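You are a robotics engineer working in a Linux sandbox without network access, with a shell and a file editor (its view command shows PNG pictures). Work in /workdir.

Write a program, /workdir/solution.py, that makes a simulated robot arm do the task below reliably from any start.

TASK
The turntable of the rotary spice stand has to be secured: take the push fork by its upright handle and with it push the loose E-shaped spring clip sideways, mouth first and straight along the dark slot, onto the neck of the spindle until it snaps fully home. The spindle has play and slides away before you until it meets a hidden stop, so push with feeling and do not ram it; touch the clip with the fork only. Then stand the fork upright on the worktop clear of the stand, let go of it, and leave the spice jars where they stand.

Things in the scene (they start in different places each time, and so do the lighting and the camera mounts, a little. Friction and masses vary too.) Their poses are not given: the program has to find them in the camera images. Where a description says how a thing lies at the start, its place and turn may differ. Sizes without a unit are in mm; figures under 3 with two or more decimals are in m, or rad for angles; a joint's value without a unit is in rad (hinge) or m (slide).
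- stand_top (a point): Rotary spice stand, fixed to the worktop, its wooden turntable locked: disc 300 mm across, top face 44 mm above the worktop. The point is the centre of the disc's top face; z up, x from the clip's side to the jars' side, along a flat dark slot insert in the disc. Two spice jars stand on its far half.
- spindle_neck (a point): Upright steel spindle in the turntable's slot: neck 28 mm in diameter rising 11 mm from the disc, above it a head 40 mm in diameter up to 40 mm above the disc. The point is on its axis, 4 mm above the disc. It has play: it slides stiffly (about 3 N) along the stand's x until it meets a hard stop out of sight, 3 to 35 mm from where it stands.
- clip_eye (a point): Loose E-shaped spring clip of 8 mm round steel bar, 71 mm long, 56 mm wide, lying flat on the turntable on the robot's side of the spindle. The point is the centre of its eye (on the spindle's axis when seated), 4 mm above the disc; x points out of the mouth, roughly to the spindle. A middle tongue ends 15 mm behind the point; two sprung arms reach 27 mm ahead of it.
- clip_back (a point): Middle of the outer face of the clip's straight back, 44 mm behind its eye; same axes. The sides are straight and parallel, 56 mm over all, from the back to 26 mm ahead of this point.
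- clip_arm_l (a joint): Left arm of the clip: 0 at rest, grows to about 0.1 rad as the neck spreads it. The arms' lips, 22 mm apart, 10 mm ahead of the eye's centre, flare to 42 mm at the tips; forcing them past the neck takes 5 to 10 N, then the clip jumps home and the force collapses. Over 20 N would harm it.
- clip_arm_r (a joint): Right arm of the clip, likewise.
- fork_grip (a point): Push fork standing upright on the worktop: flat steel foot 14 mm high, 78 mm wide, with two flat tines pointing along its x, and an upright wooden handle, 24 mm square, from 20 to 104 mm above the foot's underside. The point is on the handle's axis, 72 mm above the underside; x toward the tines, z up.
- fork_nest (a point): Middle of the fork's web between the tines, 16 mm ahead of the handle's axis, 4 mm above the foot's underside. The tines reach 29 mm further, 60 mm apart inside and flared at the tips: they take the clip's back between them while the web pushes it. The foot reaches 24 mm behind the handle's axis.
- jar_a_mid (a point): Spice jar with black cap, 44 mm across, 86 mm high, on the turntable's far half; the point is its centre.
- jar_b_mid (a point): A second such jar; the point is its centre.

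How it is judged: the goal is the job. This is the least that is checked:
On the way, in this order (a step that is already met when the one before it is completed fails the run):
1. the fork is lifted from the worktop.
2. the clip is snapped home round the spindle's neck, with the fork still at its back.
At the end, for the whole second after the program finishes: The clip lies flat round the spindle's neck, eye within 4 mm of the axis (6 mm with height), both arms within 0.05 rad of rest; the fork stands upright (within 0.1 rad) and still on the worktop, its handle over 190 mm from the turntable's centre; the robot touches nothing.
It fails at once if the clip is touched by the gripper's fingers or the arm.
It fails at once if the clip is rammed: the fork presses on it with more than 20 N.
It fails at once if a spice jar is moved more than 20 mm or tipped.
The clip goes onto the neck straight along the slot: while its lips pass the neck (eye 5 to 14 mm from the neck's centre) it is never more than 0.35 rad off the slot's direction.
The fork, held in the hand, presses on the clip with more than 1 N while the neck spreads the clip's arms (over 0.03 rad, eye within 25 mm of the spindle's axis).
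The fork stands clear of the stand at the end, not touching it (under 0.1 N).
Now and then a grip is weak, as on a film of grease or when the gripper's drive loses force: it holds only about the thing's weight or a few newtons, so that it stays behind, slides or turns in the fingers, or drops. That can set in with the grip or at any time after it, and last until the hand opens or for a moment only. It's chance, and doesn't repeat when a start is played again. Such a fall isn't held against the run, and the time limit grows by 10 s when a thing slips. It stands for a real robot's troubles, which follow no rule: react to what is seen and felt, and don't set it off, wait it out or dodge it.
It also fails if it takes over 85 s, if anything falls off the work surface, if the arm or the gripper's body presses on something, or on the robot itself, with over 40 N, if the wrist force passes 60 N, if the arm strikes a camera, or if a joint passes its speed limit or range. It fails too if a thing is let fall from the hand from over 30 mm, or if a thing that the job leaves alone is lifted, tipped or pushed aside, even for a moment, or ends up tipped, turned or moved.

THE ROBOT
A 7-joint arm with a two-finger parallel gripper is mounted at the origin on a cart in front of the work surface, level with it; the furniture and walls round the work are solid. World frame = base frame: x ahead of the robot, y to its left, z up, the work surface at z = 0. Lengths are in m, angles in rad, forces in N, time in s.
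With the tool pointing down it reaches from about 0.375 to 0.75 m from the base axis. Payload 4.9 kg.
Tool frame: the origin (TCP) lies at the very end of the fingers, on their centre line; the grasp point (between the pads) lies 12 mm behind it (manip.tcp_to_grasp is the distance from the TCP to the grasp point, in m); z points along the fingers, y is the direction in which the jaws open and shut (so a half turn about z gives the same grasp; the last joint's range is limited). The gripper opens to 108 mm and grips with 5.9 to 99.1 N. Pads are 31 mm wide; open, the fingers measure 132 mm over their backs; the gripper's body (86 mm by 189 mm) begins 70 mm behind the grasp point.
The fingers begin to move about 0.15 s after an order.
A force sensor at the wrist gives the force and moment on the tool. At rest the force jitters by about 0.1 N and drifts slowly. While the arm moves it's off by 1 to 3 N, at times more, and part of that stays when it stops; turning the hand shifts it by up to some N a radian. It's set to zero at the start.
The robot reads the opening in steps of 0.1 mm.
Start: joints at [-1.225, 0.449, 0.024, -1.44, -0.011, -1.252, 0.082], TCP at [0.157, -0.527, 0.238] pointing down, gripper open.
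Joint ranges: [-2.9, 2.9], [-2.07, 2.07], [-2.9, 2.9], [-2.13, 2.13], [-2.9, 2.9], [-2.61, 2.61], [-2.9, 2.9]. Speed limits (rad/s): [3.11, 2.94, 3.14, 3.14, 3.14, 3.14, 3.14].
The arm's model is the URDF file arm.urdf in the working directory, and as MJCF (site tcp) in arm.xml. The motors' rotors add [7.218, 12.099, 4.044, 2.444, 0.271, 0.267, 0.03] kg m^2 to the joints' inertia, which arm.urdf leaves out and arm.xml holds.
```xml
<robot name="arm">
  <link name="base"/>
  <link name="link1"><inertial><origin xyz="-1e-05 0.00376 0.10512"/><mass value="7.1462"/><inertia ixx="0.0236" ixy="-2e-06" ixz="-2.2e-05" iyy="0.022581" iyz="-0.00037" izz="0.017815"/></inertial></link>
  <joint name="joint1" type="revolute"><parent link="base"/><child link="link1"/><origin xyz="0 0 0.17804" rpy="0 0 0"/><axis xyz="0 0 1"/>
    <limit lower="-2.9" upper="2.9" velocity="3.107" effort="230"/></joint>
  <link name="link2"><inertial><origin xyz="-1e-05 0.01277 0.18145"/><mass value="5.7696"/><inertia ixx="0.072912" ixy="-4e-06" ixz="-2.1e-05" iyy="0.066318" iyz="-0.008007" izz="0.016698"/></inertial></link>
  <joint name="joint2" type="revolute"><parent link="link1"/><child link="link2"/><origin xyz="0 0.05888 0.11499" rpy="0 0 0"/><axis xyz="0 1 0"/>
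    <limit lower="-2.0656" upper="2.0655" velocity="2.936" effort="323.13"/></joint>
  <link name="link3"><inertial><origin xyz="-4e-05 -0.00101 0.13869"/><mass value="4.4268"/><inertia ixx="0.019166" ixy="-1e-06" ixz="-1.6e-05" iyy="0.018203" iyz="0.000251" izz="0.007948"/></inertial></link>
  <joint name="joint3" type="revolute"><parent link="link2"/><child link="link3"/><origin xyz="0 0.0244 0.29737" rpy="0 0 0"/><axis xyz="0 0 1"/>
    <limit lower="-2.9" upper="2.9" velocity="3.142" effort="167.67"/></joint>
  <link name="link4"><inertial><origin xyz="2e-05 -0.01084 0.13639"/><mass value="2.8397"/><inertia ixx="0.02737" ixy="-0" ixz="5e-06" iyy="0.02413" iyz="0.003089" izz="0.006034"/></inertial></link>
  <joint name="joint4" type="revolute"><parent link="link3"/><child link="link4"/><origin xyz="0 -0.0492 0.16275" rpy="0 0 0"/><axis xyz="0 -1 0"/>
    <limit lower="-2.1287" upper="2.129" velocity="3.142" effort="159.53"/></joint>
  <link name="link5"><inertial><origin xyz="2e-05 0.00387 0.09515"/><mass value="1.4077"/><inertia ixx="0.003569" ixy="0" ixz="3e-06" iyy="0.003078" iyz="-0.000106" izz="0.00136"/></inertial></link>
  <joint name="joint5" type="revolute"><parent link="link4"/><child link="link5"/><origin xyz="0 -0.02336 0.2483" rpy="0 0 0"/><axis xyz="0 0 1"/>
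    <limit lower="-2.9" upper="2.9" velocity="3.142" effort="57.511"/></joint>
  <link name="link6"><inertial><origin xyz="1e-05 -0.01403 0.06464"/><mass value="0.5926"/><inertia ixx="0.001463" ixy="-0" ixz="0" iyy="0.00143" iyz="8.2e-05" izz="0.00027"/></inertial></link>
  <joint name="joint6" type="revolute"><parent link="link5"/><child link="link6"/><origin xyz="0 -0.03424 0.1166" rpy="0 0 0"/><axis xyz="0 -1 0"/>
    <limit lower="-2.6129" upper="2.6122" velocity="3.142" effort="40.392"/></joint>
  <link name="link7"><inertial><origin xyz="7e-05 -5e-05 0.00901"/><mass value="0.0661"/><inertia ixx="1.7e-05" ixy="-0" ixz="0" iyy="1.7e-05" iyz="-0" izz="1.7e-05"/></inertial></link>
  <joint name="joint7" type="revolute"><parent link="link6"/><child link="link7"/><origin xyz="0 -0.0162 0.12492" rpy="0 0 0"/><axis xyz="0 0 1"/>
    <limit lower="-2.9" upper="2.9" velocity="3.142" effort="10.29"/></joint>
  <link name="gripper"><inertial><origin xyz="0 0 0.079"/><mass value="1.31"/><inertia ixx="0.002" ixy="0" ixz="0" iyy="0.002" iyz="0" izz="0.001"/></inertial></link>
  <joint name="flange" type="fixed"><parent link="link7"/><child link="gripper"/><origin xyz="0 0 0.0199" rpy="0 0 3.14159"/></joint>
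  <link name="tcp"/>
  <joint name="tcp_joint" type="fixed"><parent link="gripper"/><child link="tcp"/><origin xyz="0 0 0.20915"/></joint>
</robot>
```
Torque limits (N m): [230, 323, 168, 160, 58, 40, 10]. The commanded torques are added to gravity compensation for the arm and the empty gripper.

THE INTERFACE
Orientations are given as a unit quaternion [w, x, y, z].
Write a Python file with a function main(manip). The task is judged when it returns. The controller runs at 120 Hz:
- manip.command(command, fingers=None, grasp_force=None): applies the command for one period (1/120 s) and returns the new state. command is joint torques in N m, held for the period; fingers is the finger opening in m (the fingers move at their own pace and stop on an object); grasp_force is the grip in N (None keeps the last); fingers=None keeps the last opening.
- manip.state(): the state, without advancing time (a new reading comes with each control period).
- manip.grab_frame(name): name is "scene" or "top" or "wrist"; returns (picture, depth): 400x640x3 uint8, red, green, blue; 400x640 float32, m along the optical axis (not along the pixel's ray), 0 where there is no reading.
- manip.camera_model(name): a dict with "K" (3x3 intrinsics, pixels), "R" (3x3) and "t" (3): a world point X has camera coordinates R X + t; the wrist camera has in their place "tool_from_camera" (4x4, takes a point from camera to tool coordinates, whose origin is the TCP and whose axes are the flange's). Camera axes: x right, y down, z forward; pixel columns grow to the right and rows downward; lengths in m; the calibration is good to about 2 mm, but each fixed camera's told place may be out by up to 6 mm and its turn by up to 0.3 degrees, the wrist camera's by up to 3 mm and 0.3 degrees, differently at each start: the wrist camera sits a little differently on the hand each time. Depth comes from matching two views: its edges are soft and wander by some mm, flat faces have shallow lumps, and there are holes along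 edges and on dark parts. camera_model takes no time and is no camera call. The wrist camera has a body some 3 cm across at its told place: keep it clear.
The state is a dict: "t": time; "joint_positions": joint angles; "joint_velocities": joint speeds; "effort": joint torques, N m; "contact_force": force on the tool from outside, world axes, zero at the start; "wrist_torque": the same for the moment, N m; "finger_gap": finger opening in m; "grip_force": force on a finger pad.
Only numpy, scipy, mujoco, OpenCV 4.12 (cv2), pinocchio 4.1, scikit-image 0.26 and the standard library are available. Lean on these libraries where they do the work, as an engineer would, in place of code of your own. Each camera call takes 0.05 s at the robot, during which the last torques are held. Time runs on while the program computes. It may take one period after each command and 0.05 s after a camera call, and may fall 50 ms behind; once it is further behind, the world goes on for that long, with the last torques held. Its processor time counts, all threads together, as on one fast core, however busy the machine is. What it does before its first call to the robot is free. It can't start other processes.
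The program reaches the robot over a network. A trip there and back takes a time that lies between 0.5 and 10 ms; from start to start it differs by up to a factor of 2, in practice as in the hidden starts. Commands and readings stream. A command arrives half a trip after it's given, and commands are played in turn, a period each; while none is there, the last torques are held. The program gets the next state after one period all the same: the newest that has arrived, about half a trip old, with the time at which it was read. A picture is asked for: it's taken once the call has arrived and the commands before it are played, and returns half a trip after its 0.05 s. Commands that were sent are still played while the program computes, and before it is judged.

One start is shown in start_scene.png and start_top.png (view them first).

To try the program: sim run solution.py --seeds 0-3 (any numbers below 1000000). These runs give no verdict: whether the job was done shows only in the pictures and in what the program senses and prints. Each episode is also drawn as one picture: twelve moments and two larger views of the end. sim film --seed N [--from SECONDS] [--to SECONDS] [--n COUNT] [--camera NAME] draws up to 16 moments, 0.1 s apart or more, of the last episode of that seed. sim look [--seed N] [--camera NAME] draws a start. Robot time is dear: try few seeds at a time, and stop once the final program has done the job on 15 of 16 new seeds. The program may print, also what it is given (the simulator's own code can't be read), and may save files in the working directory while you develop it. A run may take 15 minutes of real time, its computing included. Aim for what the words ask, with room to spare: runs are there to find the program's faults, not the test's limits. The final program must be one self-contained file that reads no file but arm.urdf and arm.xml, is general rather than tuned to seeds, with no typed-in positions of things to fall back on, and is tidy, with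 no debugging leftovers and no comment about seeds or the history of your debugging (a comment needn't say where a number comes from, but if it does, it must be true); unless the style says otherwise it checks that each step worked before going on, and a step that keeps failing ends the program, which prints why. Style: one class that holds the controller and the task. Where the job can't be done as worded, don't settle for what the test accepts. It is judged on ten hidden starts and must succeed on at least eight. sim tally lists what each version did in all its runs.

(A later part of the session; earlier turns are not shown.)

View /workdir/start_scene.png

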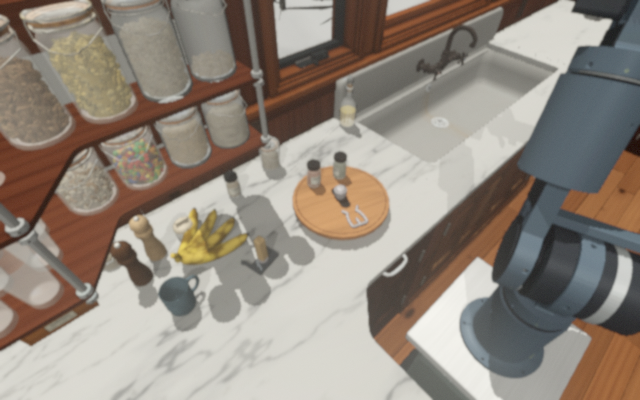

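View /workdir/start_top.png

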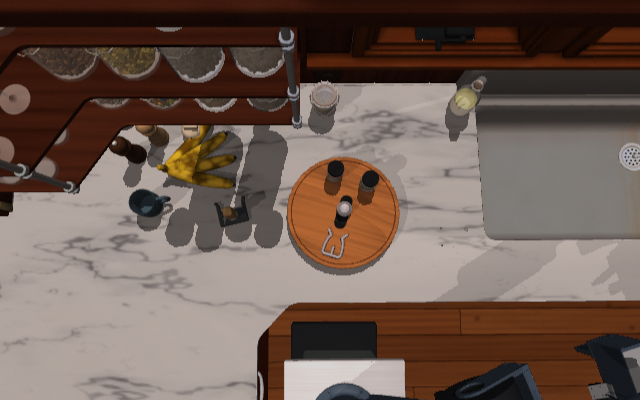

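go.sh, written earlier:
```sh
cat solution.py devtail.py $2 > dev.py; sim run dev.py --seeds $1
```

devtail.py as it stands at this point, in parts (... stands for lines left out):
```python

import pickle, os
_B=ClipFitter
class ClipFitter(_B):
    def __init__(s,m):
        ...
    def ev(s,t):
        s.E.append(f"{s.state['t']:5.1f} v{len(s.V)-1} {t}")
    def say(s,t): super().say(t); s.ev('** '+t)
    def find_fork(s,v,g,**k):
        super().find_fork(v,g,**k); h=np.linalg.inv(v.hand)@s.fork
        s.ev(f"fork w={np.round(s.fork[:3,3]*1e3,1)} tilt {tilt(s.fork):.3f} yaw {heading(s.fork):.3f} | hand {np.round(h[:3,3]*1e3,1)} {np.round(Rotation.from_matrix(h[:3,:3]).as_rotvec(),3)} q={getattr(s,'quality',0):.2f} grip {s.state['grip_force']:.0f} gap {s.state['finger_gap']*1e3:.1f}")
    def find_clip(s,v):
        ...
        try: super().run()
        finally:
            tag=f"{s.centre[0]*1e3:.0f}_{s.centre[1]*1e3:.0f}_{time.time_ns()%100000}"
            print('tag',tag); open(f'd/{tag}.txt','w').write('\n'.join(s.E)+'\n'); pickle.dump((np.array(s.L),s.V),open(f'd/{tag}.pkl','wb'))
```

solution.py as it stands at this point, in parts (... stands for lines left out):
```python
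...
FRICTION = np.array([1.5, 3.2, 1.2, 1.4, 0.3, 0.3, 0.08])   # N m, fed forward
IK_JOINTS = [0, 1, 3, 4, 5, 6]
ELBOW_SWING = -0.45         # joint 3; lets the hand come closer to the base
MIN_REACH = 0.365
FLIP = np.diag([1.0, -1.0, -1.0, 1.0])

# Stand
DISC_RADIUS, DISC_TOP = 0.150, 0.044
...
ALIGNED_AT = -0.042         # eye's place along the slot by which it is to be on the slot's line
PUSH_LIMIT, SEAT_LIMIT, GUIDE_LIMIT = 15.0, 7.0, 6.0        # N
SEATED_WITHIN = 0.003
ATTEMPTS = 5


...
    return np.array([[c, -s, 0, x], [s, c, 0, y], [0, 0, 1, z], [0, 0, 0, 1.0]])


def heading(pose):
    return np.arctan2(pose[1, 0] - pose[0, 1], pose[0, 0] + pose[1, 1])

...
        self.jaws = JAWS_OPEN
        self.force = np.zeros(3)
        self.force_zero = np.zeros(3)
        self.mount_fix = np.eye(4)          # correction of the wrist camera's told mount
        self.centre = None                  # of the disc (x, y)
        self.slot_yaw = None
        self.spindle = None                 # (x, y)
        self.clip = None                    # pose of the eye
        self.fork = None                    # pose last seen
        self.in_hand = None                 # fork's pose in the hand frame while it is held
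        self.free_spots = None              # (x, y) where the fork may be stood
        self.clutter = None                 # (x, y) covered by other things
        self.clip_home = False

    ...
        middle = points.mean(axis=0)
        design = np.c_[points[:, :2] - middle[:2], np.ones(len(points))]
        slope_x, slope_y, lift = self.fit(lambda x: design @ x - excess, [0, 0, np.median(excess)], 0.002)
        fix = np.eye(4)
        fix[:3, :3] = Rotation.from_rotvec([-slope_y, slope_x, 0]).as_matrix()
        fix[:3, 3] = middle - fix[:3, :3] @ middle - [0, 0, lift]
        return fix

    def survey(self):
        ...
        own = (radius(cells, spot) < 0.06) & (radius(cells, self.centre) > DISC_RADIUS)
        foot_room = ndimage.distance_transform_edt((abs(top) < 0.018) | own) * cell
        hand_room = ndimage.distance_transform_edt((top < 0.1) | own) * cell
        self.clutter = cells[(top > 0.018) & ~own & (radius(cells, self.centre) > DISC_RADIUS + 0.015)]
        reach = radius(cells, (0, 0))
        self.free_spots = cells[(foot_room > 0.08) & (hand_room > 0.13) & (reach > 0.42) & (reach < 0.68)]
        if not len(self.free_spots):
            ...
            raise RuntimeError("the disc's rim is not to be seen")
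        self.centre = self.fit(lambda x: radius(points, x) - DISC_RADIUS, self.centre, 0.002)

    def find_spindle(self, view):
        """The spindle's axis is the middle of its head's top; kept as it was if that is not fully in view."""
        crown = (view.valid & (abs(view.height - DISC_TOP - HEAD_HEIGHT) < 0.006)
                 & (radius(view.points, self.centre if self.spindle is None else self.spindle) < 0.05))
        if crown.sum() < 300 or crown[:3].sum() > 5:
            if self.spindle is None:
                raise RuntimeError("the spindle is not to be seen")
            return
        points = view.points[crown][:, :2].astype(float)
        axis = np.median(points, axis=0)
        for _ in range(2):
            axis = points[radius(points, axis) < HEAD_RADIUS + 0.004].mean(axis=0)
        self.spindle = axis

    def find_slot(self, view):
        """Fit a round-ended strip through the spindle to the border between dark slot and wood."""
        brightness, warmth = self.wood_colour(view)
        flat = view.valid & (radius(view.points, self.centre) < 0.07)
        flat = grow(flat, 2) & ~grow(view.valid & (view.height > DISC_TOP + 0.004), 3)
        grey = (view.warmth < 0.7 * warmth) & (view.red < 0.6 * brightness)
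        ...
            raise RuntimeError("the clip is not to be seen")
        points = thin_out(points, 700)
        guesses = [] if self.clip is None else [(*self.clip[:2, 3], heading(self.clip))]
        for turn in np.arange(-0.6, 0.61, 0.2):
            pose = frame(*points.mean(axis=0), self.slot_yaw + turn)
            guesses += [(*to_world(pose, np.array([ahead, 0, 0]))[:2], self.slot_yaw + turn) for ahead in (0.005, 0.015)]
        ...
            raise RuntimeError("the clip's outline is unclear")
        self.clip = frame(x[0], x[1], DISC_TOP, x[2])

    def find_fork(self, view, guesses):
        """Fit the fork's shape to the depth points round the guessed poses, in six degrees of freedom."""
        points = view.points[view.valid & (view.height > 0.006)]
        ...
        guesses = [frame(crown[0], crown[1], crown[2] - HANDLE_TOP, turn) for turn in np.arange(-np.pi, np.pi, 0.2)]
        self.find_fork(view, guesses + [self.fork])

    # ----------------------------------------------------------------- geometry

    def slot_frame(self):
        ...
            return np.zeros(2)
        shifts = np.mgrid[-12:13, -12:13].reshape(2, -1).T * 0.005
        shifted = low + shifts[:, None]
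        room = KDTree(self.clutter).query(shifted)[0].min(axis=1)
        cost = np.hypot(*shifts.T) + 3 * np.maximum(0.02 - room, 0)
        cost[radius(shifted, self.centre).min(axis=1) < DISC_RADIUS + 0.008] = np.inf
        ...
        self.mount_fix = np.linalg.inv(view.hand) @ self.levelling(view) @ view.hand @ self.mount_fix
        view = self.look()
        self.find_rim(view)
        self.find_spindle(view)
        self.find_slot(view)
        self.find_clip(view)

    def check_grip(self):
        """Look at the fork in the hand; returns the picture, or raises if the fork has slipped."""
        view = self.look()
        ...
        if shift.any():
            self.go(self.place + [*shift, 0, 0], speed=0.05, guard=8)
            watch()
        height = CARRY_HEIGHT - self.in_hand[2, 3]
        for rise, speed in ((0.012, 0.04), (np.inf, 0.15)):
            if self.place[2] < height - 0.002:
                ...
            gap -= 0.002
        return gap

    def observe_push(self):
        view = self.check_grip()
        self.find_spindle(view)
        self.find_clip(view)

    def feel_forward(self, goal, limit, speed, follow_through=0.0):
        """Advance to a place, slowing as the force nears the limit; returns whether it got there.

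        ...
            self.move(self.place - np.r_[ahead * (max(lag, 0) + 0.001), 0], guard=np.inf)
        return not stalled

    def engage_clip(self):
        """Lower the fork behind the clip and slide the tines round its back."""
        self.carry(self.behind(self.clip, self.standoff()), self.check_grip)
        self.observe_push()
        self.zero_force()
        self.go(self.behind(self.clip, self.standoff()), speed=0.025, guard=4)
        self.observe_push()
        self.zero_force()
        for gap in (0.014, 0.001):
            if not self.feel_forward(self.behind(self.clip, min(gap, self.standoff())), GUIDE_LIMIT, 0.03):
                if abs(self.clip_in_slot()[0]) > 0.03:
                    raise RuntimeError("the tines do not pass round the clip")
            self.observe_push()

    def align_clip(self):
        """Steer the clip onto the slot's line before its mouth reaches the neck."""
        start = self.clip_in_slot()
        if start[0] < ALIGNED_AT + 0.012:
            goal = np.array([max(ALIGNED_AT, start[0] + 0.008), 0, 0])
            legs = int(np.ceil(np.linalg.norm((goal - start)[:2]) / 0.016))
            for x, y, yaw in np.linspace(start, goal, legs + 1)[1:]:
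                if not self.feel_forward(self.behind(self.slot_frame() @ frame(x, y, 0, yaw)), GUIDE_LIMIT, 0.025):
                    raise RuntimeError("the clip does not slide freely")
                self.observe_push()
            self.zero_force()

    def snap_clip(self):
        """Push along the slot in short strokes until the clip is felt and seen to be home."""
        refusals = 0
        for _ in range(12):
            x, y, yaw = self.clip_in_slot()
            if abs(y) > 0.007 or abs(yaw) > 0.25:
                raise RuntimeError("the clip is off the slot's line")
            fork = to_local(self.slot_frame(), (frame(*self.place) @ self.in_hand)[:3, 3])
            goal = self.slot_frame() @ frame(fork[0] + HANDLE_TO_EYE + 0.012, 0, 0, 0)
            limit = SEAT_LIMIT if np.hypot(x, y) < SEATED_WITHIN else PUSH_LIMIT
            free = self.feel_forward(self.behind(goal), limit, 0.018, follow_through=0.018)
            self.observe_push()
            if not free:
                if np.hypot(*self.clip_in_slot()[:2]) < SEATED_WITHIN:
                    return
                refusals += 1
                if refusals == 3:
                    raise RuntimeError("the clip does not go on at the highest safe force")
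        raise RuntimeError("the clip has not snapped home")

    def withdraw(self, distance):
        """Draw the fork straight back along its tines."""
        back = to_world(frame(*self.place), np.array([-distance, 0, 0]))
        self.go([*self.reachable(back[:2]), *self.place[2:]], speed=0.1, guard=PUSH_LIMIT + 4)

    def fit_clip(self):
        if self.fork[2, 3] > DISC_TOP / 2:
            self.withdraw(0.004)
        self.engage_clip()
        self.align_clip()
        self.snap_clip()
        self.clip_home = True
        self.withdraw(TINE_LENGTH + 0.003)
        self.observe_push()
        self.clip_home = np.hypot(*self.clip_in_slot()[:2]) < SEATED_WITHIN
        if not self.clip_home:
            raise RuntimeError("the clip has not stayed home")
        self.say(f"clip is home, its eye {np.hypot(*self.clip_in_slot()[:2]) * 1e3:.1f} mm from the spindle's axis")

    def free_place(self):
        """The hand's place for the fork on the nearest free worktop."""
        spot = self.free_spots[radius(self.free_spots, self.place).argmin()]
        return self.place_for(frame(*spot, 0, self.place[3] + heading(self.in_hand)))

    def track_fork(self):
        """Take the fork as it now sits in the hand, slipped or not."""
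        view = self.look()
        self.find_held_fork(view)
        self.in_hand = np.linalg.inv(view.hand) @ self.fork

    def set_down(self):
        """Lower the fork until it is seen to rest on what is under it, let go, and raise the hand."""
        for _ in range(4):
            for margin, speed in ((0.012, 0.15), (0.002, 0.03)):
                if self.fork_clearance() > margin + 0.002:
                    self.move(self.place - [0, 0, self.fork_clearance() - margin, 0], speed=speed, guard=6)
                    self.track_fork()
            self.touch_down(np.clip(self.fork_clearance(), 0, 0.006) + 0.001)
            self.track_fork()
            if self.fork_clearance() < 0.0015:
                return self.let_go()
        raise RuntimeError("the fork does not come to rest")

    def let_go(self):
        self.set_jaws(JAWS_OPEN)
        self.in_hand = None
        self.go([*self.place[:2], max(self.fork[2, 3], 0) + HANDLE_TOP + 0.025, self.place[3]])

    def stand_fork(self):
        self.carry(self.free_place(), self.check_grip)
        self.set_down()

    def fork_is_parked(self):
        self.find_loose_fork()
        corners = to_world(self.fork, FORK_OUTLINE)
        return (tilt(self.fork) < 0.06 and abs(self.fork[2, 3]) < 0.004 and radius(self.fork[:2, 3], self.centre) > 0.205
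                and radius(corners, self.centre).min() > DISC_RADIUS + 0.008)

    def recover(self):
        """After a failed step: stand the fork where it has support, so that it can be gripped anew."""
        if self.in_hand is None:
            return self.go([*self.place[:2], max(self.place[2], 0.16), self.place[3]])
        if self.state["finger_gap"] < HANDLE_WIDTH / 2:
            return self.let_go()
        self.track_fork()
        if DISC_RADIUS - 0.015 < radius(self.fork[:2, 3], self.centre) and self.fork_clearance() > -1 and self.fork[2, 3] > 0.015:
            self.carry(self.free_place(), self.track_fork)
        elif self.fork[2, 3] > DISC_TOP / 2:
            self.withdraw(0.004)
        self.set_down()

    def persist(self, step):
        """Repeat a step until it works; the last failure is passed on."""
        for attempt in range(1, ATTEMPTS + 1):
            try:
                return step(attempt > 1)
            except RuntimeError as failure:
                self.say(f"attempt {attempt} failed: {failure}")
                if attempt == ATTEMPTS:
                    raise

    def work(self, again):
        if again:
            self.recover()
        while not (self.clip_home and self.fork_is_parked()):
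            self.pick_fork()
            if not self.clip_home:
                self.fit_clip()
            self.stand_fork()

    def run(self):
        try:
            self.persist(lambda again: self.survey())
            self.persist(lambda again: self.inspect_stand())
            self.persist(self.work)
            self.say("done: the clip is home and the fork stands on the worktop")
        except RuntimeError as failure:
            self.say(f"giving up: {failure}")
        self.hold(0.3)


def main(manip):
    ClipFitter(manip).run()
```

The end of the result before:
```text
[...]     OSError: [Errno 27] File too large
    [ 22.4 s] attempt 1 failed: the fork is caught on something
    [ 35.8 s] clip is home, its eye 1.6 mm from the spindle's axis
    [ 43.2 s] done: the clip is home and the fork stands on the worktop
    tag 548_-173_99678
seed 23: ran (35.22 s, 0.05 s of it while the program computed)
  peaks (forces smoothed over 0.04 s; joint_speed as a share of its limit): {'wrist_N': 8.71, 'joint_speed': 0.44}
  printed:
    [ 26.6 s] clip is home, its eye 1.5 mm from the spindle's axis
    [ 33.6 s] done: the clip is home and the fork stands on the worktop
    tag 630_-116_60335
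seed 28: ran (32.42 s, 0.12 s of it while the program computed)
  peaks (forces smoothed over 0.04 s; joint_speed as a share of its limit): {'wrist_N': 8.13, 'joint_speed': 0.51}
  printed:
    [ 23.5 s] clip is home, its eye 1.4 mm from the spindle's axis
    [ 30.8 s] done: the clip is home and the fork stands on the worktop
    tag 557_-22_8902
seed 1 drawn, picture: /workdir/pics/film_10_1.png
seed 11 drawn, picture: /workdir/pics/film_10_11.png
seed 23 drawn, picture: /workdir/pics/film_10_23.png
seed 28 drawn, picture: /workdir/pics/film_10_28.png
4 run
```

```bash
cd /workdir; python - <<'E'
s=open('devtail.py').read()
s=s.replace("pickle.dump((np.array(s.L),s.V),open(f'd/{tag}.pkl','wb'))","pickle.dump((np.array(s.L),None),open(f'd/{tag}.pkl','wb')); os.makedirs(f'd/{tag}')\n            for i,v in enumerate(s.V): pickle.dump(v,open(f'd/{tag}/{i}.pkl','wb'))")
open('devtail.py','w').write(s)
E
df -h . | tail -1; sed -n 1,48p d/540_108*.txt; echo; sed -n 14,48p d/548_-173*.txt; sim film --seed 11 --from 19 --to 25 --n 12 --camera wrist
```

```text
/dev/vda        252G  3.0G   79G   4% /
  3.2 v2    clip [-73.61  -3.35  -0.28] spindle [536.9 105.6] slot 0.566 F [ 0.6  2.6 -0. ]
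  4.4 v3 fork w=[ 4.853e+02  3.041e+02 -1.000e-01] tilt 0.001 yaw -0.424 | hand [  33.   -18.6 -150.1] [-0.001  0.001 -0.423] q=0.94 grip 0 gap 62.1
  6.7 v4 fork w=[487.  305.6   0. ] tilt 0.002 yaw -0.432 | hand [  0.8   2.  -50.1] [-0.002 -0.    -0.008] q=1.00 grip 48 gap 23.8
  7.7 v5 fork w=[486.8 320.8   1.9] tilt 0.002 yaw -0.428 | hand [  0.7   2.  -50.1] [-0.003  0.    -0.004] q=0.99 grip 47 gap 23.8
  8.4 v6 fork w=[486.5 320.4  13.9] tilt 0.004 yaw -0.423 | hand [  0.5   1.7 -50.1] [0.001 0.004 0.   ] q=0.97 grip 47 gap 23.8
  9.2 v7 fork w=[486.8 320.6  59. ] tilt 0.002 yaw -0.415 | hand [  0.8   2.  -50.1] [-0.002  0.001  0.009] q=0.89 grip 47 gap 23.8
 10.1 v8 fork w=[462.  249.6  59. ] tilt 0.006 yaw -0.238 | hand [  0.5   1.7 -50. ] [-0.005  0.004  0.005] q=0.95 grip 47 gap 23.8
 10.9 v9 fork w=[428.5 185.5  59.1] tilt 0.006 yaw -0.070 | hand [  0.5   2.1 -49.9] [-0.003  0.004 -0.007] q=0.97 grip 47 gap 23.8
 11.9 v10 fork w=[405.  107.9  59. ] tilt 0.001 yaw 0.115 | hand [  0.7   1.5 -50.1] [-0.001 -0.001 -0.001] q=0.96 grip 47 gap 23.8
 12.7 v11 fork w=[389.   37.4  59. ] tilt 0.002 yaw 0.298 | hand [  0.6   1.9 -50.1] [-0.002  0.001  0.002] q=0.95 grip 47 gap 23.8
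 12.9 v12 fork w=[388.8  38.   59. ] tilt 0.003 yaw 0.296 | hand [  0.6   2.5 -50. ] [ 0.     0.003 -0.   ] q=0.94 grip 47 gap 23.8
 12.9 v12    clip [-74.11  -3.48  -0.28] spindle [536.9 105.6] slot 0.566 F [ 0.4  3.3 -1.8]
 14.2 v13 fork w=[389.1  37.   46.1] tilt 0.001 yaw 0.302 | hand [  0.8   2.  -50. ] [ 0.    -0.001  0.005] q=0.97 grip 47 gap 23.8
 14.2 v13    clip [-73.94  -3.66  -0.29] spindle [536.9 105.6] slot 0.566 F [ 0.  -0.  -0.7]
 15.2 v14 fork w=[405.1  42.4  45.9] tilt 0.003 yaw 0.278 | hand [  0.5   2.1 -50. ] [ 0.002  0.003 -0.01 ] q=0.98 grip 47 gap 23.8
 15.2 v14    clip [-74.17  -3.68  -0.28] spindle [536.9 105.6] slot 0.566 F [-0.1 -0.8  0.3]
 16.0 v15 fork w=[417.8  45.5  46. ] tilt 0.001 yaw 0.285 | hand [  0.7   2.2 -49.9] [-0.001 -0.    -0.011] q=0.99 grip 47 gap 23.8
 16.0 v15    clip [-74.13  -3.75  -0.28] spindle [536.9 105.6] slot 0.566 F [-0.4 -0.2  0.1]
 16.7 v16 fork w=[429.1  47.6  45.8] tilt 0.003 yaw 0.375 | hand [  1.    2.4 -50.1] [-0.    -0.003 -0.013] q=0.99 grip 47 gap 23.8
 16.7 v16    clip [-62.84  -2.59  -0.19] spindle [536.9 105.6] slot 0.566 F [-0.3  0.1  0.5]
 17.5 v17 fork w=[439.7  48.9  45.8] tilt 0.002 yaw 0.483 | hand [  0.7   2.  -50.1] [-0.002  0.     0.001] q=1.00 grip 47 gap 23.8
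 17.5 v17    clip [-50.14   0.48  -0.08] spindle [536.1 102.9] slot 0.566 F [-0.2 -0.2  0.2]
 18.2 v18 fork w=[449.8  48.1  45.9] tilt 0.005 yaw 0.565 | hand [  0.5   2.2 -50. ] [-0.003  0.004 -0.01 ] q=1.00 grip 47 gap 23.8
 18.2 v18    clip [-4.136e+01  6.900e-01  1.000e-02] spindle [536.5 102.5] slot 0.566 F [-0.6 -0.1  0.3]
 19.2 v19 fork w=[460.4  54.   45.9] tilt 0.003 yaw 0.578 | hand [  0.7   1.9 -50. ] [-0.003  0.001  0.003] q=1.00 grip 47 gap 23.8
 19.2 v19    clip [-3.032e+01  9.000e-01  3.000e-02] spindle [536.8 102.7] slot 0.566 F [ 0.2 -0.3 -0.1]
 20.1 v20 fork w=[468.7  59.4  45.6] tilt 0.027 yaw 0.558 | hand [ -1.2   2.  -50.3] [-0.003  0.026 -0.017] q=1.00 grip 47 gap 23.8
 20.2 v20    clip [-2.031e+01  2.700e-01  1.000e-02] spindle [536.9 102.8] slot 0.566 F [-0.1 -0.2 -0.1]
 22.1 v21 fork w=[486.8  70.5  47. ] tilt 0.071 yaw 0.579 | hand [-10.2   1.8 -48.9] [-0.003  0.072  0.005] q=0.97 grip 80 gap 23.6
 22.1 v21 ** attempt 1 failed: the fork has slipped by 11 mm and 0.07 rad
 22.3 v22 fork w=[487.   70.8  46.9] tilt 0.067 yaw 0.568 | hand [ -9.9   1.9 -49. ] [-0.005  0.067 -0.007] q=0.98 grip 80 gap 23.6
 23.0 v23 fork w=[485.4  70.1  46.6] tilt 0.062 yaw 0.574 | hand [ -9.9   2.1 -49. ] [-0.004  0.067  0.001] q=0.99 grip 80 gap 23.6
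 25.0 v24 fork w=[484.9  69.4  43.9] tilt 0.004 yaw 0.621 | hand [  34.   -12.3 -152.7] [-0.004 -0.001  0.048] q=0.97 grip 0 gap 62.1
 27.2 v25 fork w=[483.9  71.3  43.9] tilt 0.005 yaw 0.590 | hand [  0.3   2.  -40.6] [-0.002 -0.004 -0.031] q=1.00 grip 80 gap 23.6
 28.3 v26 fork w=[480.2  68.6  57.8] tilt 0.003 yaw 0.601 | hand [ -0.1   1.9 -40.5] [-0.002  0.003 -0.02 ] q=0.99 grip 80 gap 23.6
 29.0 v27 fork w=[442.7  42.6  59.1] tilt 0.004 yaw 0.577 | hand [ -0.    2.2 -40.5] [-0.003  0.001 -0.028] q=0.97 grip 80 gap 23.6
 29.2 v28 fork w=[442.7  42.5  59. ] tilt 0.004 yaw 0.586 | hand [ -0.    2.1 -40.6] [-0.003  0.002 -0.019] q=0.97 grip 80 gap 23.6
 29.2 v28    clip [ 0.28  1.17 -0.05] spindle [536.9 102.8] slot 0.566 F [ 0.5  0.3 -1.9]
 31.4 v29 fork w=[456.7  58.8  45.9] tilt 0.004 yaw 0.522 | hand [ -0.    2.  -40.5] [-0.004  0.001 -0.024] q=1.00 grip 80 gap 23.6
 31.4 v29    clip [ 0.45  1.37 -0.04] spindle [536.9 102.8] slot 0.566 F [-0.2 -0.3  0.1]
 32.4 v30 fork w=[472.3  66.9  46. ] tilt 0.003 yaw 0.526 | hand [  0.1   2.  -40.5] [-0.002  0.002 -0.027] q=1.00 grip 80 gap 23.6
 32.4 v30    clip [-19.61   1.09  -0.04] spindle [553.6 113.7] slot 0.566 F [-0.3  0.1 -0.1]
 33.1 v31 fork w=[483.5  73.6  45.9] tilt 0.004 yaw 0.529 | hand [  0.2   2.1 -40.5] [-0.003 -0.003 -0.025] q=1.00 grip 80 gap 23.6
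 33.1 v31    clip [-20.19   1.27  -0.04] spindle [553.8 113.5] slot 0.566 F [-0.3  0.1  0.1]
 35.6 v32 fork w=[504.9  82.8  45.9] tilt 0.010 yaw 0.561 | hand [ -0.4   2.2 -40.5] [-0.002  0.009 -0.036] q=1.00 grip 80 gap 23.6
 35.6 v32    clip [1.47 0.19 0.02] spindle [555.1 114.5] slot 0.566 F [-6.6 -2.4 -0.2]
 36.4 v33 fork w=[478.9  65.4  45.9] tilt 0.007 yaw 0.569 | hand [  0.    2.3 -40.6] [-0.007  0.001 -0.027] q=1.00 grip 80 gap 23.6
 36.4 v33    clip [1.04 0.22 0.02] spindle [554.8 114. ] slot 0.566 F [-0.2  0.2  0.1]

 14.2 v13    clip [-9.666e+01 -8.900e+00  7.000e-02] spindle [ 556.8 -176.5] slot -0.444 F [-0.2 -0.2 -0.2]
 15.2 v14 fork w=[ 396.9 -116.2   45.7] tilt 0.013 yaw -0.357 | hand [ -0.6  -2.4 -40.8] [-0.01  -0.007  0.008] q=0.97 grip 29 gap 23.9
 15.2 v14    clip [-9.704e+01 -9.070e+00  7.000e-02] spindle [ 556.8 -176.5] slot -0.444 F [-0.1  0.   0.3]
 15.9 v15 fork w=[ 408.3 -120.7   45.9] tilt 0.008 yaw -0.351 | hand [ -0.9  -2.  -40.6] [-0.007 -0.004  0.01 ] q=0.97 grip 29 gap 23.9
 15.9 v15    clip [-9.715e+01 -9.230e+00  7.000e-02] spindle [ 556.8 -176.5] slot -0.444 F [ 0.4 -0.4  0.4]
 16.8 v16 fork w=[ 421.4 -123.3   44.9] tilt 0.026 yaw -0.384 | hand [ -2.6  -2.  -41.6] [-0.011  0.023 -0.005] q=0.98 grip 29 gap 23.9
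 16.8 v16    clip [-8.446e+01 -7.230e+00  6.000e-02] spindle [ 556.8 -176.5] slot -0.444 F [-0.1 -0.1  0.3]
 17.7 v17 fork w=[ 435.6 -126.3   44.8] tilt 0.019 yaw -0.395 | hand [ -2.2  -2.  -41.7] [-0.005  0.018  0.003] q=0.98 grip 29 gap 23.9
 17.7 v17    clip [-7.074e+01 -5.160e+00  5.000e-02] spindle [ 556.8 -176.5] slot -0.444 F [ 0.7 -0.2 -0.1]
 18.6 v18 fork w=[ 449.4 -129.    44.9] tilt 0.021 yaw -0.412 | hand [ -2.4  -2.  -41.6] [-0.007  0.02   0.004] q=0.99 grip 29 gap 23.9
 18.6 v18    clip [-5.696e+01 -3.110e+00  2.000e-02] spindle [ 556.8 -176.5] slot -0.444 F [ 0.  -0.1  0.3]
 19.5 v19 fork w=[ 463.2 -131.8   44.9] tilt 0.022 yaw -0.430 | hand [ -2.5  -2.  -41.6] [-0.009  0.02   0.004] q=0.99 grip 29 gap 23.9
 19.5 v19    clip [-4.195e+01 -1.540e+00  2.000e-02] spindle [ 556.1 -175.1] slot -0.444 F [0.4 0.3 0.2]
 20.5 v20 fork w=[ 474.7 -136.    44.7] tilt 0.019 yaw -0.444 | hand [ -2.3  -1.9 -41.8] [-0.008  0.018 -0.008] q=1.00 grip 29 gap 23.9
 20.5 v20    clip [-3.072e+01 -9.700e-01  2.000e-02] spindle [ 556.4 -174.9] slot -0.444 F [-0.4 -0.2 -0.4]
 21.4 v21 fork w=[ 484.6 -140.7   44.8] tilt 0.021 yaw -0.431 | hand [ -2.4  -2.2 -41.7] [-0.008  0.017  0.002] q=0.99 grip 29 gap 23.9
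 21.4 v21    clip [-19.7    0.41   0.  ] spindle [ 556.7 -175.2] slot -0.444 F [-1.5  0.6  2.2]
 22.4 v21 ** attempt 1 failed: the fork is caught on something
 22.6 v22 fork w=[ 490.8 -143.8   45.7] tilt 0.044 yaw -0.455 | hand [-10.3  -2.  -40.9] [-0.005  0.039 -0.021] q=0.92 grip 80 gap 23.6
 23.4 v23 fork w=[ 490.6 -143.    45.3] tilt 0.034 yaw -0.473 | hand [-10.2  -1.3 -40.9] [-0.005  0.037 -0.039] q=0.94 grip 80 gap 23.6
 25.4 v24 fork w=[ 485.3 -141.6   43.9] tilt 0.005 yaw -0.415 | hand [  29.7  -13.1 -151.4] [ 0.001 -0.005  0.058] q=0.97 grip 0 gap 62.1
 27.5 v25 fork w=[ 485.  -143.7   43.8] tilt 0.009 yaw -0.403 | hand [  0.7  -2.1 -40.6] [-0.006 -0.006  0.012] q=0.99 grip 80 gap 23.6
 28.7 v26 fork w=[ 480.9 -141.7   57.6] tilt 0.006 yaw -0.412 | hand [  0.3  -1.9 -40.7] [-0.006 -0.001  0.004] q=0.98 grip 80 gap 23.6
 29.3 v27 fork w=[ 456.3 -126.9   59. ] tilt 0.007 yaw -0.455 | hand [  0.2  -1.7 -40.7] [-0.007 -0.001 -0.002] q=0.98 grip 80 gap 23.6
 29.4 v28 fork w=[ 456.5 -127.3   59. ] tilt 0.006 yaw -0.440 | hand [  0.4  -2.  -40.7] [-0.006 -0.002  0.013] q=0.97 grip 80 gap 23.6
 29.5 v28    clip [-15.44  -0.07   0.  ] spindle [ 556.7 -175.2] slot -0.444 F [ 3.4 -3.1 -5.3]
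 30.8 v29 fork w=[ 459.9 -129.5   45.8] tilt 0.007 yaw -0.446 | hand [  0.3  -2.1 -40.6] [-0.007 -0.001  0.01 ] q=1.00 grip 80 gap 23.6
 30.8 v29    clip [-1.588e+01  1.500e-01 -1.000e-02] spindle [ 556.7 -175.2] slot -0.444 F [0.2 0.3 0.2]
 31.8 v30 fork w=[ 476.  -135.9   45.7] tilt 0.011 yaw -0.451 | hand [  0.7  -2.2 -40.7] [-0.01  -0.006  0.014] q=1.00 grip 80 gap 23.6
 31.8 v30    clip [-2.044e+01  1.000e-02 -1.000e-02] spindle [ 561.1 -177.3] slot -0.444 F [ 0.1 -0.2 -0.4]
 32.5 v31 fork w=[ 487.7 -141.5   45.8] tilt 0.006 yaw -0.461 | hand [  0.4  -2.  -40.6] [-0.005 -0.003  0.009] q=1.00 grip 80 gap 23.6
 32.5 v31    clip [-21.14   0.19  -0.  ] spindle [ 561.3 -177.4] slot -0.444 F [-0.4 -0.5 -0.4]
 34.9 v32 fork w=[ 508.1 -152.5   45.6] tilt 0.004 yaw -0.449 | hand [  0.2  -2.3 -40.7] [-0.004  0.002  0.007] q=0.99 grip 80 gap 23.6
 35.0 v32    clip [ 1.56  0.47 -0.01] spindle [ 561.6 -177.5] slot -0.444 F [-6.8  2.8 -1.2]
 35.8 v33 fork w=[ 480.5 -138.    45.8] tilt 0.012 yaw -0.448 | hand [  0.7  -1.8 -40.7] [-0.01  -0.005  0.007] q=1.00 grip 80 gap 23.6
picture: /workdir/pics/part_1_11.png
```

```bash
cd /workdir; cat > ed.py <<'E'
s=open('solution.py').read()
def rep(a,b):
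    global s
    assert s.count(a)==1,(s.count(a),a); s=s.replace(a,b)
def between(a,b,new):
    global s
    i=s.index(a); j=s.index(b,i); s=s[:i]+new+s[j:]
def save(): open('solution.py','w').write(s)
E
python - <<'E'
from ed import *
rep("ATTEMPTS = 5","ATTEMPTS = 8")
rep('''def heading(pose):''','''def turned(rotation_vector, position=(0, 0, 0)):
    """General 4x4 pose."""
    pose = np.eye(4)
    pose[:3, :3], pose[:3, 3] = Rotation.from_rotvec(rotation_vector).as_matrix(), position
    return pose


def heading(pose):''')
rep('''        fix = np.eye(4)
        fix[:3, :3] = Rotation.from_rotvec([-slope_y, slope_x, 0]).as_matrix()
        fix[:3, 3] = middle - fix[:3, :3] @ middle - [0, 0, lift]
        return fix
''','''        return turned([-slope_y, slope_x, 0], middle - [0, 0, lift]) @ frame(*-middle, 0)
''')
rep('''        self.clutter = cells[(top > 0.018) & ~own & (radius(cells, self.centre) > DISC_RADIUS + 0.015)]
''','''        from_centre = radius(cells, self.centre)
        self.clutter = KDTree(cells[~own & (top > np.where(from_centre > DISC_RADIUS + 0.015, 0.018, DISC_TOP + 0.055))])
''')
rep("# (x, y) covered by other things","# tree of the (x, y) covered by the jars and other things")
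rep("KDTree(self.clutter).query","self.clutter.query")
between('    def find_spindle','    def find_slot','''    def find_spindle(self, view):
        """The spindle's axis is the middle of its head's top. Returns whether that is fully in view."""
        crown = view.valid & (abs(view.height - DISC_TOP - HEAD_HEIGHT) < 0.006) & (radius(view.points, self.centre) < 0.062)
        if crown[:3].sum() > 5 or crown.sum() < 300:
            return False
        points = view.points[crown][:, :2].astype(float)
        axis = np.median(points, axis=0)
        for _ in range(3):
            head = points[radius(points, axis) < HEAD_RADIUS + 0.004]
            if len(head) < 300:
                return False
            axis = head.mean(axis=0)
        if np.linalg.eigvalsh(np.cov(head.T))[0] < (0.35 * HEAD_RADIUS) ** 2:     # not a full round face
            return False
        self.spindle = axis
        return True

''')
rep("np.arange(-0.6, 0.61, 0.2)","np.arange(-1.0, 1.01, 0.2)")
between('    def find_fork','    # ----------------------------------------------------------------- geometry','''    def fork_points(self, view, near, within):
        """Depth points round a place that belong neither to the stand nor to other things, and their warmth."""
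        mask = view.valid & (view.height > 0.006) & (radius(view.points, near) < within)
        points = thin_out(np.c_[view.points[mask], view.warmth[mask]], 2500)
        beside_disc = radius(points, self.centre) > DISC_RADIUS + 0.006
        on_spindle = (radius(points, self.spindle) < HEAD_RADIUS + 0.008) & (points[:, 2] < DISC_TOP + HEAD_HEIGHT + 0.005)
        points = points[(beside_disc | (points[:, 2] > DISC_TOP + 0.0105)) & ~on_spindle]
        points = points[self.clutter.query(points[:, :2], distance_upper_bound=0.008)[0] == np.inf]
        if len(points) < 200:
            raise RuntimeError("the fork is not to be seen")
        return points[:700, :3], points[:700, 3]

    def fit_fork(self, points, guesses):
        """Fit the fork's shape to depth points in six degrees of freedom, from the likeliest guesses."""
        def misfit(pose):
            self.keep_control()
            return np.minimum(abs(fork_distance(pose, points[:250])), 0.008).mean()

        best_share, best = 0.0, None
        for guess in sorted(guesses, key=misfit)[:5]:
            x = np.zeros(6)
            for scale in (0.004, 0.001):
                x = self.fit(lambda x: fork_distance(guess @ turned(x[3:], x[:3]), points), x, scale)
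            pose = guess @ turned(x[3:], x[:3])
            share = np.mean(abs(fork_distance(pose, points)) < 0.0025)
            if share > best_share:
                best_share, best = share, pose
            if share > 0.88:
                break
        if best_share < 0.7:
            raise RuntimeError("the fork's outline is unclear")
        self.fork = best

    def find_held_fork(self, view):
        """Find the fork where the hand should have it, or sunk or swung from there."""
        expected = view.hand @ self.in_hand
        guesses = [expected, self.fork]
        for pitch in np.arange(-0.75, 0.76, 0.25):
            swung = view.hand @ turned([0, pitch, 0], [0, 0, self.manip.tcp_to_grasp]) \\
                @ frame(0, 0, -self.manip.tcp_to_grasp, 0) @ self.in_hand
            guesses += [frame(0, 0, -sunk, 0) @ swung for sunk in np.arange(0, max(expected[2, 3], 0) + 0.005, 0.01)]
        self.fit_fork(self.fork_points(view, expected[:2, 3], 0.08)[0], guesses)

    def look_down_on(self, spot, height, yaw):
        """Take a picture with the wrist camera above a spot."""
        above = to_world(frame(*spot, 0, yaw), np.array([-0.035, 0.012, 0]))
        self.go([*self.reachable(above[:2]), height, yaw])
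        return self.look()

    def find_loose_fork(self):
        """Find the fork near where it was last seen, upright or not: its wooden handle leads the way."""
        spot, yaw = self.fork[:2, 3], np.clip(heading(self.fork), -1.2, 1.2)
        for height, within in ((0.2, 0.16), (max(self.fork[2, 3], 0) + 0.15, 0.09))[0 if self.fork_lost else 1:]:
            points, warmth = self.fork_points(self.look_down_on(spot, height, yaw), spot, within)
            wood = warmth > 0.2
            if wood.sum() < 20 or (~wood).sum() < 20:
                self.fork_lost = True
                raise RuntimeError("the fork is not where it was last seen")
            handle, foot = np.median(points[wood], axis=0), np.median(points[~wood], axis=0)
            spot = (handle + foot)[:2] / 2
        guesses = [self.fork]
        for axis in (np.array([0, 0, 1.0]), (handle - foot) / np.linalg.norm(handle - foot)):
            along = (points[wood] - handle) @ axis
            end = points[wood][along > np.percentile(along, 97) - 0.008].mean(axis=0)
            tip = turned(Rotation.align_vectors([axis], [[0, 0, 1]])[0].as_rotvec(), end)
            guesses += [tip @ frame(0, 0, -HANDLE_TOP, turn) for turn in np.arange(-np.pi, np.pi, 0.2)]
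        self.fork_lost = True
        self.fit_fork(points, guesses)
        self.fork_lost = False

''')
rep('''        self.in_hand = None                 #''','''        self.fork_lost = False              # whether it may be far from there
        self.in_hand = None                 #''')
rep('''        self.find_spindle(view)
        self.find_slot(view)
''','''        if not self.find_spindle(view):
            raise RuntimeError("the spindle is not to be seen")
        self.find_slot(view)
''')
between('    def check_grip','    def carry','''    def track_fork(self):
        """Look at the fork and take it as it now sits in the hand, slipped or not; returns the picture."""
        view = self.look()
        if abs(self.state["finger_gap"] - HANDLE_WIDTH) > 0.01:
            raise RuntimeError("the fork's handle is not between the pads")
        self.find_held_fork(view)
        self.in_hand = np.linalg.inv(view.hand) @ self.fork
        return view

    def check_grip(self):
        """Look at the fork in the hand; returns the picture, or fails if the grip does not hold."""
        gripped = self.in_hand
        view = self.track_fork()
        slip = np.linalg.inv(gripped) @ self.in_hand
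        shift, swing = np.linalg.norm(slip[:3, 3]), tilt(slip)
        if shift > 0.003 or swing > 0.045 or slip[2, 3] < -0.0015:
            raise RuntimeError(f"the fork has slipped by {shift * 1e3:.0f} mm and {swing:.2f} rad")
        self.in_hand = gripped
        self.check_pads()
        return view

    def check_pads(self):
        if self.state["grip_force"] < 0.75 * GRIP_FORCE:
            raise RuntimeError(f"the grip is weak: {self.state['grip_force']:.0f} N on the pads")

    def fit_for_pushing(self):
        return tilt(self.in_hand) < 0.03 and abs(heading(self.in_hand)) < 0.1

    def plan_grip(self):
        """The hand's place for gripping the handle: across the tines' direction wherever that can be done."""
        if tilt(self.fork) > 1.1:
            raise RuntimeError("the fork lies on its side")
        x_axis, y_axis = self.fork[:3, 0], self.fork[:3, 1]
        jaws = y_axis if abs(y_axis[2]) < abs(x_axis[2]) + 0.1 else x_axis
        yaw = np.arctan2(-jaws[0], jaws[1])
        if abs(yaw) > 1.9:
            yaw = wrap(yaw + np.pi)
        for along in np.arange(GRIP_HEIGHT, HANDLE_TOP - 0.01, 0.004):
            grip = to_world(self.fork, np.array([0, 0, along])) - [0, 0, self.manip.tcp_to_grasp]
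            fingers = to_world(frame(*grip, yaw), FINGER_TIPS)
            if grip[2] > DISC_TOP + 0.012 or radius(fingers, self.centre).min() > DISC_RADIUS + 0.005:
                return np.r_[grip, yaw]
        raise RuntimeError("the fingers have no room round the handle")

    def pick_fork(self):
        """Grip the handle and raise the fork just off its support."""
        self.find_loose_fork()
        grip = self.plan_grip()
        self.go([*grip[:2], to_world(self.fork, FORK_OUTLINE)[:, 2].max() + 0.012, grip[3]])
        self.go(grip, speed=0.15, guard=8)
        self.set_jaws(0.0)
        self.in_hand = np.linalg.inv(self.hand_pose()) @ self.fork
        self.track_fork()
        self.check_pads()
        self.go(self.place + [0, 0, 0.002, 0])

''')
rep("MIN_REACH = 0.365\n","MIN_REACH = 0.365\nFINGER_TIPS = np.array([[x, y, 0] for x in (-0.016, 0.016) for y in (-0.044, 0.044)])      # opened for the handle\n")
rep("height = CARRY_HEIGHT - self.in_hand[2, 3]","height = CARRY_HEIGHT - to_world(self.in_hand, FORK_OUTLINE)[:, 2].min()")
between('    def observe_push','    def feel_forward','''    def observe(self, view):
        """Update spindle and clip from a picture; returns whether the clip is seen to be home."""
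        seen = self.find_spindle(view)
        self.find_clip(view)
        return seen and np.hypot(*self.clip_in_slot()[:2]) < SEATED_WITHIN

''')
between('    def engage_clip','    def withdraw','''    def engage_clip(self):
        """Lower the fork behind the clip and slide the tines round its back."""
        self.carry(self.behind(self.clip, self.standoff()), self.check_grip)
        self.observe(self.check_grip())
        self.go(self.behind(self.clip, self.standoff(), CARRY_HEIGHT), speed=0.2, guard=8)
        self.go(self.behind(self.clip, self.standoff()), speed=0.025, guard=4)
        self.observe(self.check_grip())
        self.zero_force()
        for gap in (0.014, 0.001):
            if not self.feel_forward(self.behind(self.clip, min(gap, self.standoff())), GUIDE_LIMIT, 0.03):
                raise RuntimeError("the tines do not pass round the clip")
            self.observe(self.check_grip())

    def align_clip(self):
        """Steer the clip onto the slot's line before its mouth reaches the neck."""
        start = self.clip_in_slot()
        if start[0] > -0.022:                       # the neck is between the lips already
            return
        goal = np.array([min(max(ALIGNED_AT, start[0] + 0.008), -0.022), 0, 0])
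        legs = int(np.ceil(np.linalg.norm((goal - start)[:2]) / 0.016))
        for x, y, yaw in np.linspace(start, goal, legs + 1)[1:]:
            if not self.feel_forward(self.behind(self.slot_frame() @ frame(x, y, 0, yaw)), GUIDE_LIMIT, 0.025):
                raise RuntimeError("the clip does not slide freely")
            self.observe(self.check_grip())
        if goal[0] < -0.03:                         # still clear of the neck, and the hand has turned
            self.zero_force()

    def snap_clip(self):
        """Push along the slot in short strokes until the clip is felt and seen to be home."""
        refusals = 0
        for _ in range(12):
            x, y, yaw = self.clip_in_slot()
            home = np.hypot(x, y) < SEATED_WITHIN
            if not home and (abs(y) > 0.007 or abs(yaw) > 0.25):
                raise RuntimeError("the clip is off the slot's line")
            fork = to_local(self.slot_frame(), (frame(*self.place) @ self.in_hand)[:3, 3])
            goal = self.slot_frame() @ frame(fork[0] + HANDLE_TO_EYE + 0.012, 0, 0, 0)
            free = self.feel_forward(self.behind(goal), SEAT_LIMIT if home else PUSH_LIMIT, 0.018, follow_through=0.018)
            if self.observe(self.check_grip()) and not free:
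                return
            refusals += not free
            if refusals == 3:
                raise RuntimeError("the clip does not go on at the highest safe force")
        raise RuntimeError("the clip has not snapped home")

''')
between('    def fit_clip','    def set_down','''    def fit_clip(self):
        if self.fork[2, 3] > DISC_TOP / 2:          # gripped anew on the disc, perhaps against the clip
            self.withdraw(0.004)
        self.engage_clip()
        self.align_clip()
        self.snap_clip()
        self.clip_home = True
        self.say("the clip has snapped home")
        self.withdraw(TINE_LENGTH + 0.003)
        self.check_grip()

    def free_place(self):
        """The hand's place for the fork on the nearest free worktop, turned to be gripped from behind."""
        spot = self.free_spots[radius(self.free_spots, self.fork[:2, 3]).argmin()]
        turn = heading(self.in_hand)
        yaw = self.place[3] if abs(wrap(self.place[3] + turn)) < 1.2 else np.clip(-turn, -1.8, 1.8)
        return self.place_for(frame(*spot, 0, yaw + turn))

''')
between('    def let_go','def main','''    def let_go(self):
        self.set_jaws(JAWS_OPEN)
        self.in_hand = None
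        self.go([*self.place[:2], max(self.place[2], self.fork[2, 3] + HANDLE_TOP + 0.025), self.place[3]], speed=0.3)

    def stand_fork(self):
        self.carry(self.free_place(), self.check_grip)
        self.set_down()

    def fork_is_parked(self):
        self.find_loose_fork()
        room = radius(to_world(self.fork, FORK_OUTLINE), self.centre).min() - DISC_RADIUS
        return (tilt(self.fork) < 0.06 and abs(self.fork[2, 3]) < 0.004 and room > 0.008
                and radius(self.fork[:2, 3], self.centre) > 0.205)

    def confirm_clip(self):
        """A last look at the clip, with the empty hand well above the stand."""
        self.go([*self.place[:2], 0.17, self.place[3]])
        self.clip_home = self.observe(self.look_down_on(self.spindle - 0.03 * self.slot_frame()[:2, 0], 0.17, self.slot_yaw))
        if not self.clip_home:
            raise RuntimeError("the clip has not stayed home")

    def recover(self):
        """After a failed step: stand the fork where it has support, so that it can be gripped anew."""
        if self.in_hand is None:
            return self.go([*self.place[:2], max(self.place[2], 0.17), self.place[3]], speed=0.3)
        self.hold(0.2)
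        if abs(self.state["finger_gap"] - HANDLE_WIDTH) > 0.01:
            self.fork_lost = True
            return self.let_go()
        self.track_fork()
        resting, from_centre = self.fork_clearance() < 0.004, radius(self.fork[:2, 3], self.centre)
        on_worktop = to_world(self.fork, FORK_OUTLINE)[:, 2].min() < 0.004
        if resting and not on_worktop:
            self.withdraw(0.004)
        supported = resting and (from_centre < DISC_RADIUS - 0.018 or on_worktop and tilt(self.fork) < 0.2)
        if not supported and radius(self.free_place(), self.place) > 0.015:
            self.carry(self.free_place(), self.track_fork)
        self.set_down()

    def work(self):
        """The job, taken up from wherever it stands."""
        if not (self.clip_home and self.fork_is_parked()):
            self.pick_fork()
            if not self.clip_home:
                if not self.fit_for_pushing():
                    self.stand_fork()
                    raise RuntimeError("the fork sat askew in the hand and had to be stood up first")
                self.fit_clip()
            self.stand_fork()
            if not self.fork_is_parked():
                raise RuntimeError("the fork does not stand upright and clear of the stand")
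        self.confirm_clip()

    def persist(self, step, remedy=None):
        """Repeat a step until it works, with the remedy in between; the last failure is passed on."""
        for attempt in range(1, ATTEMPTS + 1):
            try:
                if remedy and attempt > 1:
                    remedy()
                return step()
            except RuntimeError as failure:
                if attempt == ATTEMPTS:
                    raise
                self.say(f"trying again: {failure}")

    def run(self):
        try:
            self.persist(self.survey)
            self.persist(self.inspect_stand)
            self.persist(self.work, self.recover)
            self.say(f"done: the clip's eye is {np.hypot(*self.clip_in_slot()[:2]) * 1e3:.1f} mm from the spindle's axis, "
                     f"the fork stands {radius(self.fork[:2, 3], self.centre) * 1e3:.0f} mm from the stand's centre")
        except RuntimeError as failure:
            self.say(f"giving up: {failure}")
        self.hold(0.3)


''')
save()
s=open('devtail.py').read()
s=s.replace("def find_fork(s,v,g,**k):\n        super().find_fork(v,g,**k); h=np.linalg.inv(v.hand)@s.fork","def fit_fork(s,p,g):\n        super().fit_fork(p,g); h=np.linalg.inv(s.hand_pose())@s.fork; s.quality=np.mean(abs(fork_distance(s.fork,p))<.0025)")
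s=s.replace("import pickle, os","import pickle, os\nnp.set_printoptions(suppress=True)")
open('devtail.py','w').write(s)
E
cat > inj1.py <<'E'

_C=ClipFitter
class ClipFitter(_C):
    """dev only: loosen the jaws briefly to rehearse a drop"""
    t0=None
    def fault(s,f,g):
        if s.t0 is None and s.in_hand is not None and s.trigger(): s.t0=s.state['t']; s.ev('INJECT')
        if s.t0 is not None and s.state['t']<s.t0+.3 : return .026,g
        return f,g
    def trigger(s):
        r=radius(s.place,s.centre); z=s.place[2]+s.in_hand[2,3]
        if s.centre[0]>.6: return z>.055 and r<.26 and not s.clip_home
        return .044<z<.0465 and r<.175 and abs(s.v_ref).max()>.02 and abs(s.place[2]-s.L[-3][3])<1e-5
E
sh go.sh 3,12 inj1.py; for f in $(ls -t d/*.txt | head -2); do echo $f; grep -A22 INJECT $f; done
```

```text
seed 3: ran (26.5 s, 0.05 s of it while the program computed)
  peaks (forces smoothed over 0.04 s; joint_speed as a share of its limit): {'wrist_N': 3.25, 'joint_speed': 0.5}
  printed:
    [ 15.7 s] trying again: the fork's handle is not between the pads
    [ 18.1 s] trying again: the fork is not where it was last seen
    [ 19.5 s] trying again: the fork's outline is unclear
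    [ 20.9 s] trying again: the fork's outline is unclear
    [ 22.4 s] trying again: the fork lies on its side
    [ 23.5 s] trying again: the fork lies on its side
    [ 24.3 s] trying again: the fork lies on its side
    [ 24.9 s] giving up: the fork lies on its side
    tag 576_-112_58609
seed 12: ran (22.39 s, 0.05 s of it while the program computed)
  peaks (forces smoothed over 0.04 s; joint_speed as a share of its limit): {'wrist_N': 3.96, 'joint_speed': 0.51}
  printed:
    [ 13.7 s] trying again: the fork's handle is not between the pads
    [ 16.9 s] trying again: the fork lies on its side
    [ 17.8 s] trying again: the fork lies on its side
    [ 18.4 s] trying again: the fork lies on its side
    [ 19.0 s] trying again: the fork lies on its side
    [ 19.6 s] trying again: the fork lies on its side
    [ 20.2 s] trying again: the fork lies on its side
    [ 20.8 s] giving up: the fork lies on its side
    tag 592_-49_7994
seed 3 drawn, picture: /workdir/pics/film_12_3.png
seed 12 drawn, picture: /workdir/pics/film_12_12.png
2 run
d/576_-112_58609.txt
 14.9 v13 INJECT
 15.7 v14 ** trying again: the fork's handle is not between the pads
 18.1 v15 ** trying again: the fork is not where it was last seen
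 19.5 v17 ** trying again: the fork's outline is unclear
 20.9 v19 ** trying again: the fork's outline is unclear
 22.4 v21 fork w=[389.2 -72.2  31.7] tilt 1.798 yaw -0.027 | hand [  32.   -10.5 -164.3] [ 0.256 -1.784  0.175] q=0.76 grip 0 gap 62.1
 22.4 v21 ** trying again: the fork lies on its side
 23.5 v22 fork w=[388.8 -71.1  32. ] tilt 1.805 yaw 0.026 | hand [  29.1  -10.1 -149.8] [-0.006 -1.805  0.036] q=0.75 grip 0 gap 62.1
 23.5 v22 ** trying again: the fork lies on its side
 24.3 v23 fork w=[376.2 -71.5  25.7] tilt 1.746 yaw -0.001 | hand [  16.1  -10.7 -156. ] [-0.03  -1.746 -0.018] q=0.94 grip 0 gap 62.1
 24.3 v23 ** trying again: the fork lies on its side
 24.9 v24 fork w=[376.5 -71.7  25.8] tilt 1.746 yaw 0.000 | hand [  16.7   -9.6 -150.4] [-0.005 -1.746 -0.001] q=0.91 grip 0 gap 62.1
 24.9 v24 ** giving up: the fork lies on its side
d/592_-49_7994.txt
 12.9 v11 INJECT
 13.7 v12 ** trying again: the fork's handle is not between the pads
 16.9 v14 fork w=[388.1 -21.5  29.8] tilt 1.764 yaw -0.299 | hand [  30.4  -29.6 -166.1] [-0.06  -1.764 -0.064] q=0.74 grip 0 gap 62.1
 16.9 v14 ** trying again: the fork lies on its side
 17.8 v15 fork w=[375.4 -17.9  25.5] tilt 1.735 yaw -0.292 | hand [  15.1  -14.1 -154.4] [ 0.011 -1.734  0.004] q=0.92 grip 0 gap 62.1
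 17.8 v15 ** trying again: the fork lies on its side
 18.4 v16 fork w=[375.4 -18.1  25.6] tilt 1.739 yaw -0.297 | hand [  16.5  -18.1 -149.8] [ 0.005 -1.739 -0.   ] q=0.92 grip 0 gap 62.1
 18.4 v16 ** trying again: the fork lies on its side
 19.0 v17 fork w=[375.1 -18.3  25.9] tilt 1.742 yaw -0.306 | hand [  16.4  -18.6 -149.6] [ 0.004 -1.742 -0.007] q=0.94 grip 0 gap 62.1
 19.0 v17 ** trying again: the fork lies on its side
 19.6 v18 fork w=[375.3 -18.3  25.6] tilt 1.737 yaw -0.305 | hand [  16.5  -18.3 -150.2] [ 0.018 -1.737  0.002] q=0.94 grip 0 gap 62.1
 19.6 v18 ** trying again: the fork lies on its side
 20.2 v19 fork w=[375.3 -18.   25.6] tilt 1.736 yaw -0.294 | hand [  16.4  -17.9 -150.2] [ 0.009 -1.736  0.009] q=0.92 grip 0 gap 62.1
 20.2 v19 ** trying again: the fork lies on its side
 20.8 v20 fork w=[375.3 -18.1  25.7] tilt 1.739 yaw -0.303 | hand [  16.2  -18.1 -150. ] [-0.001 -1.739 -0.008] q=0.94 grip 0 gap 62.1
 20.8 v20 ** giving up: the fork lies on its side
```

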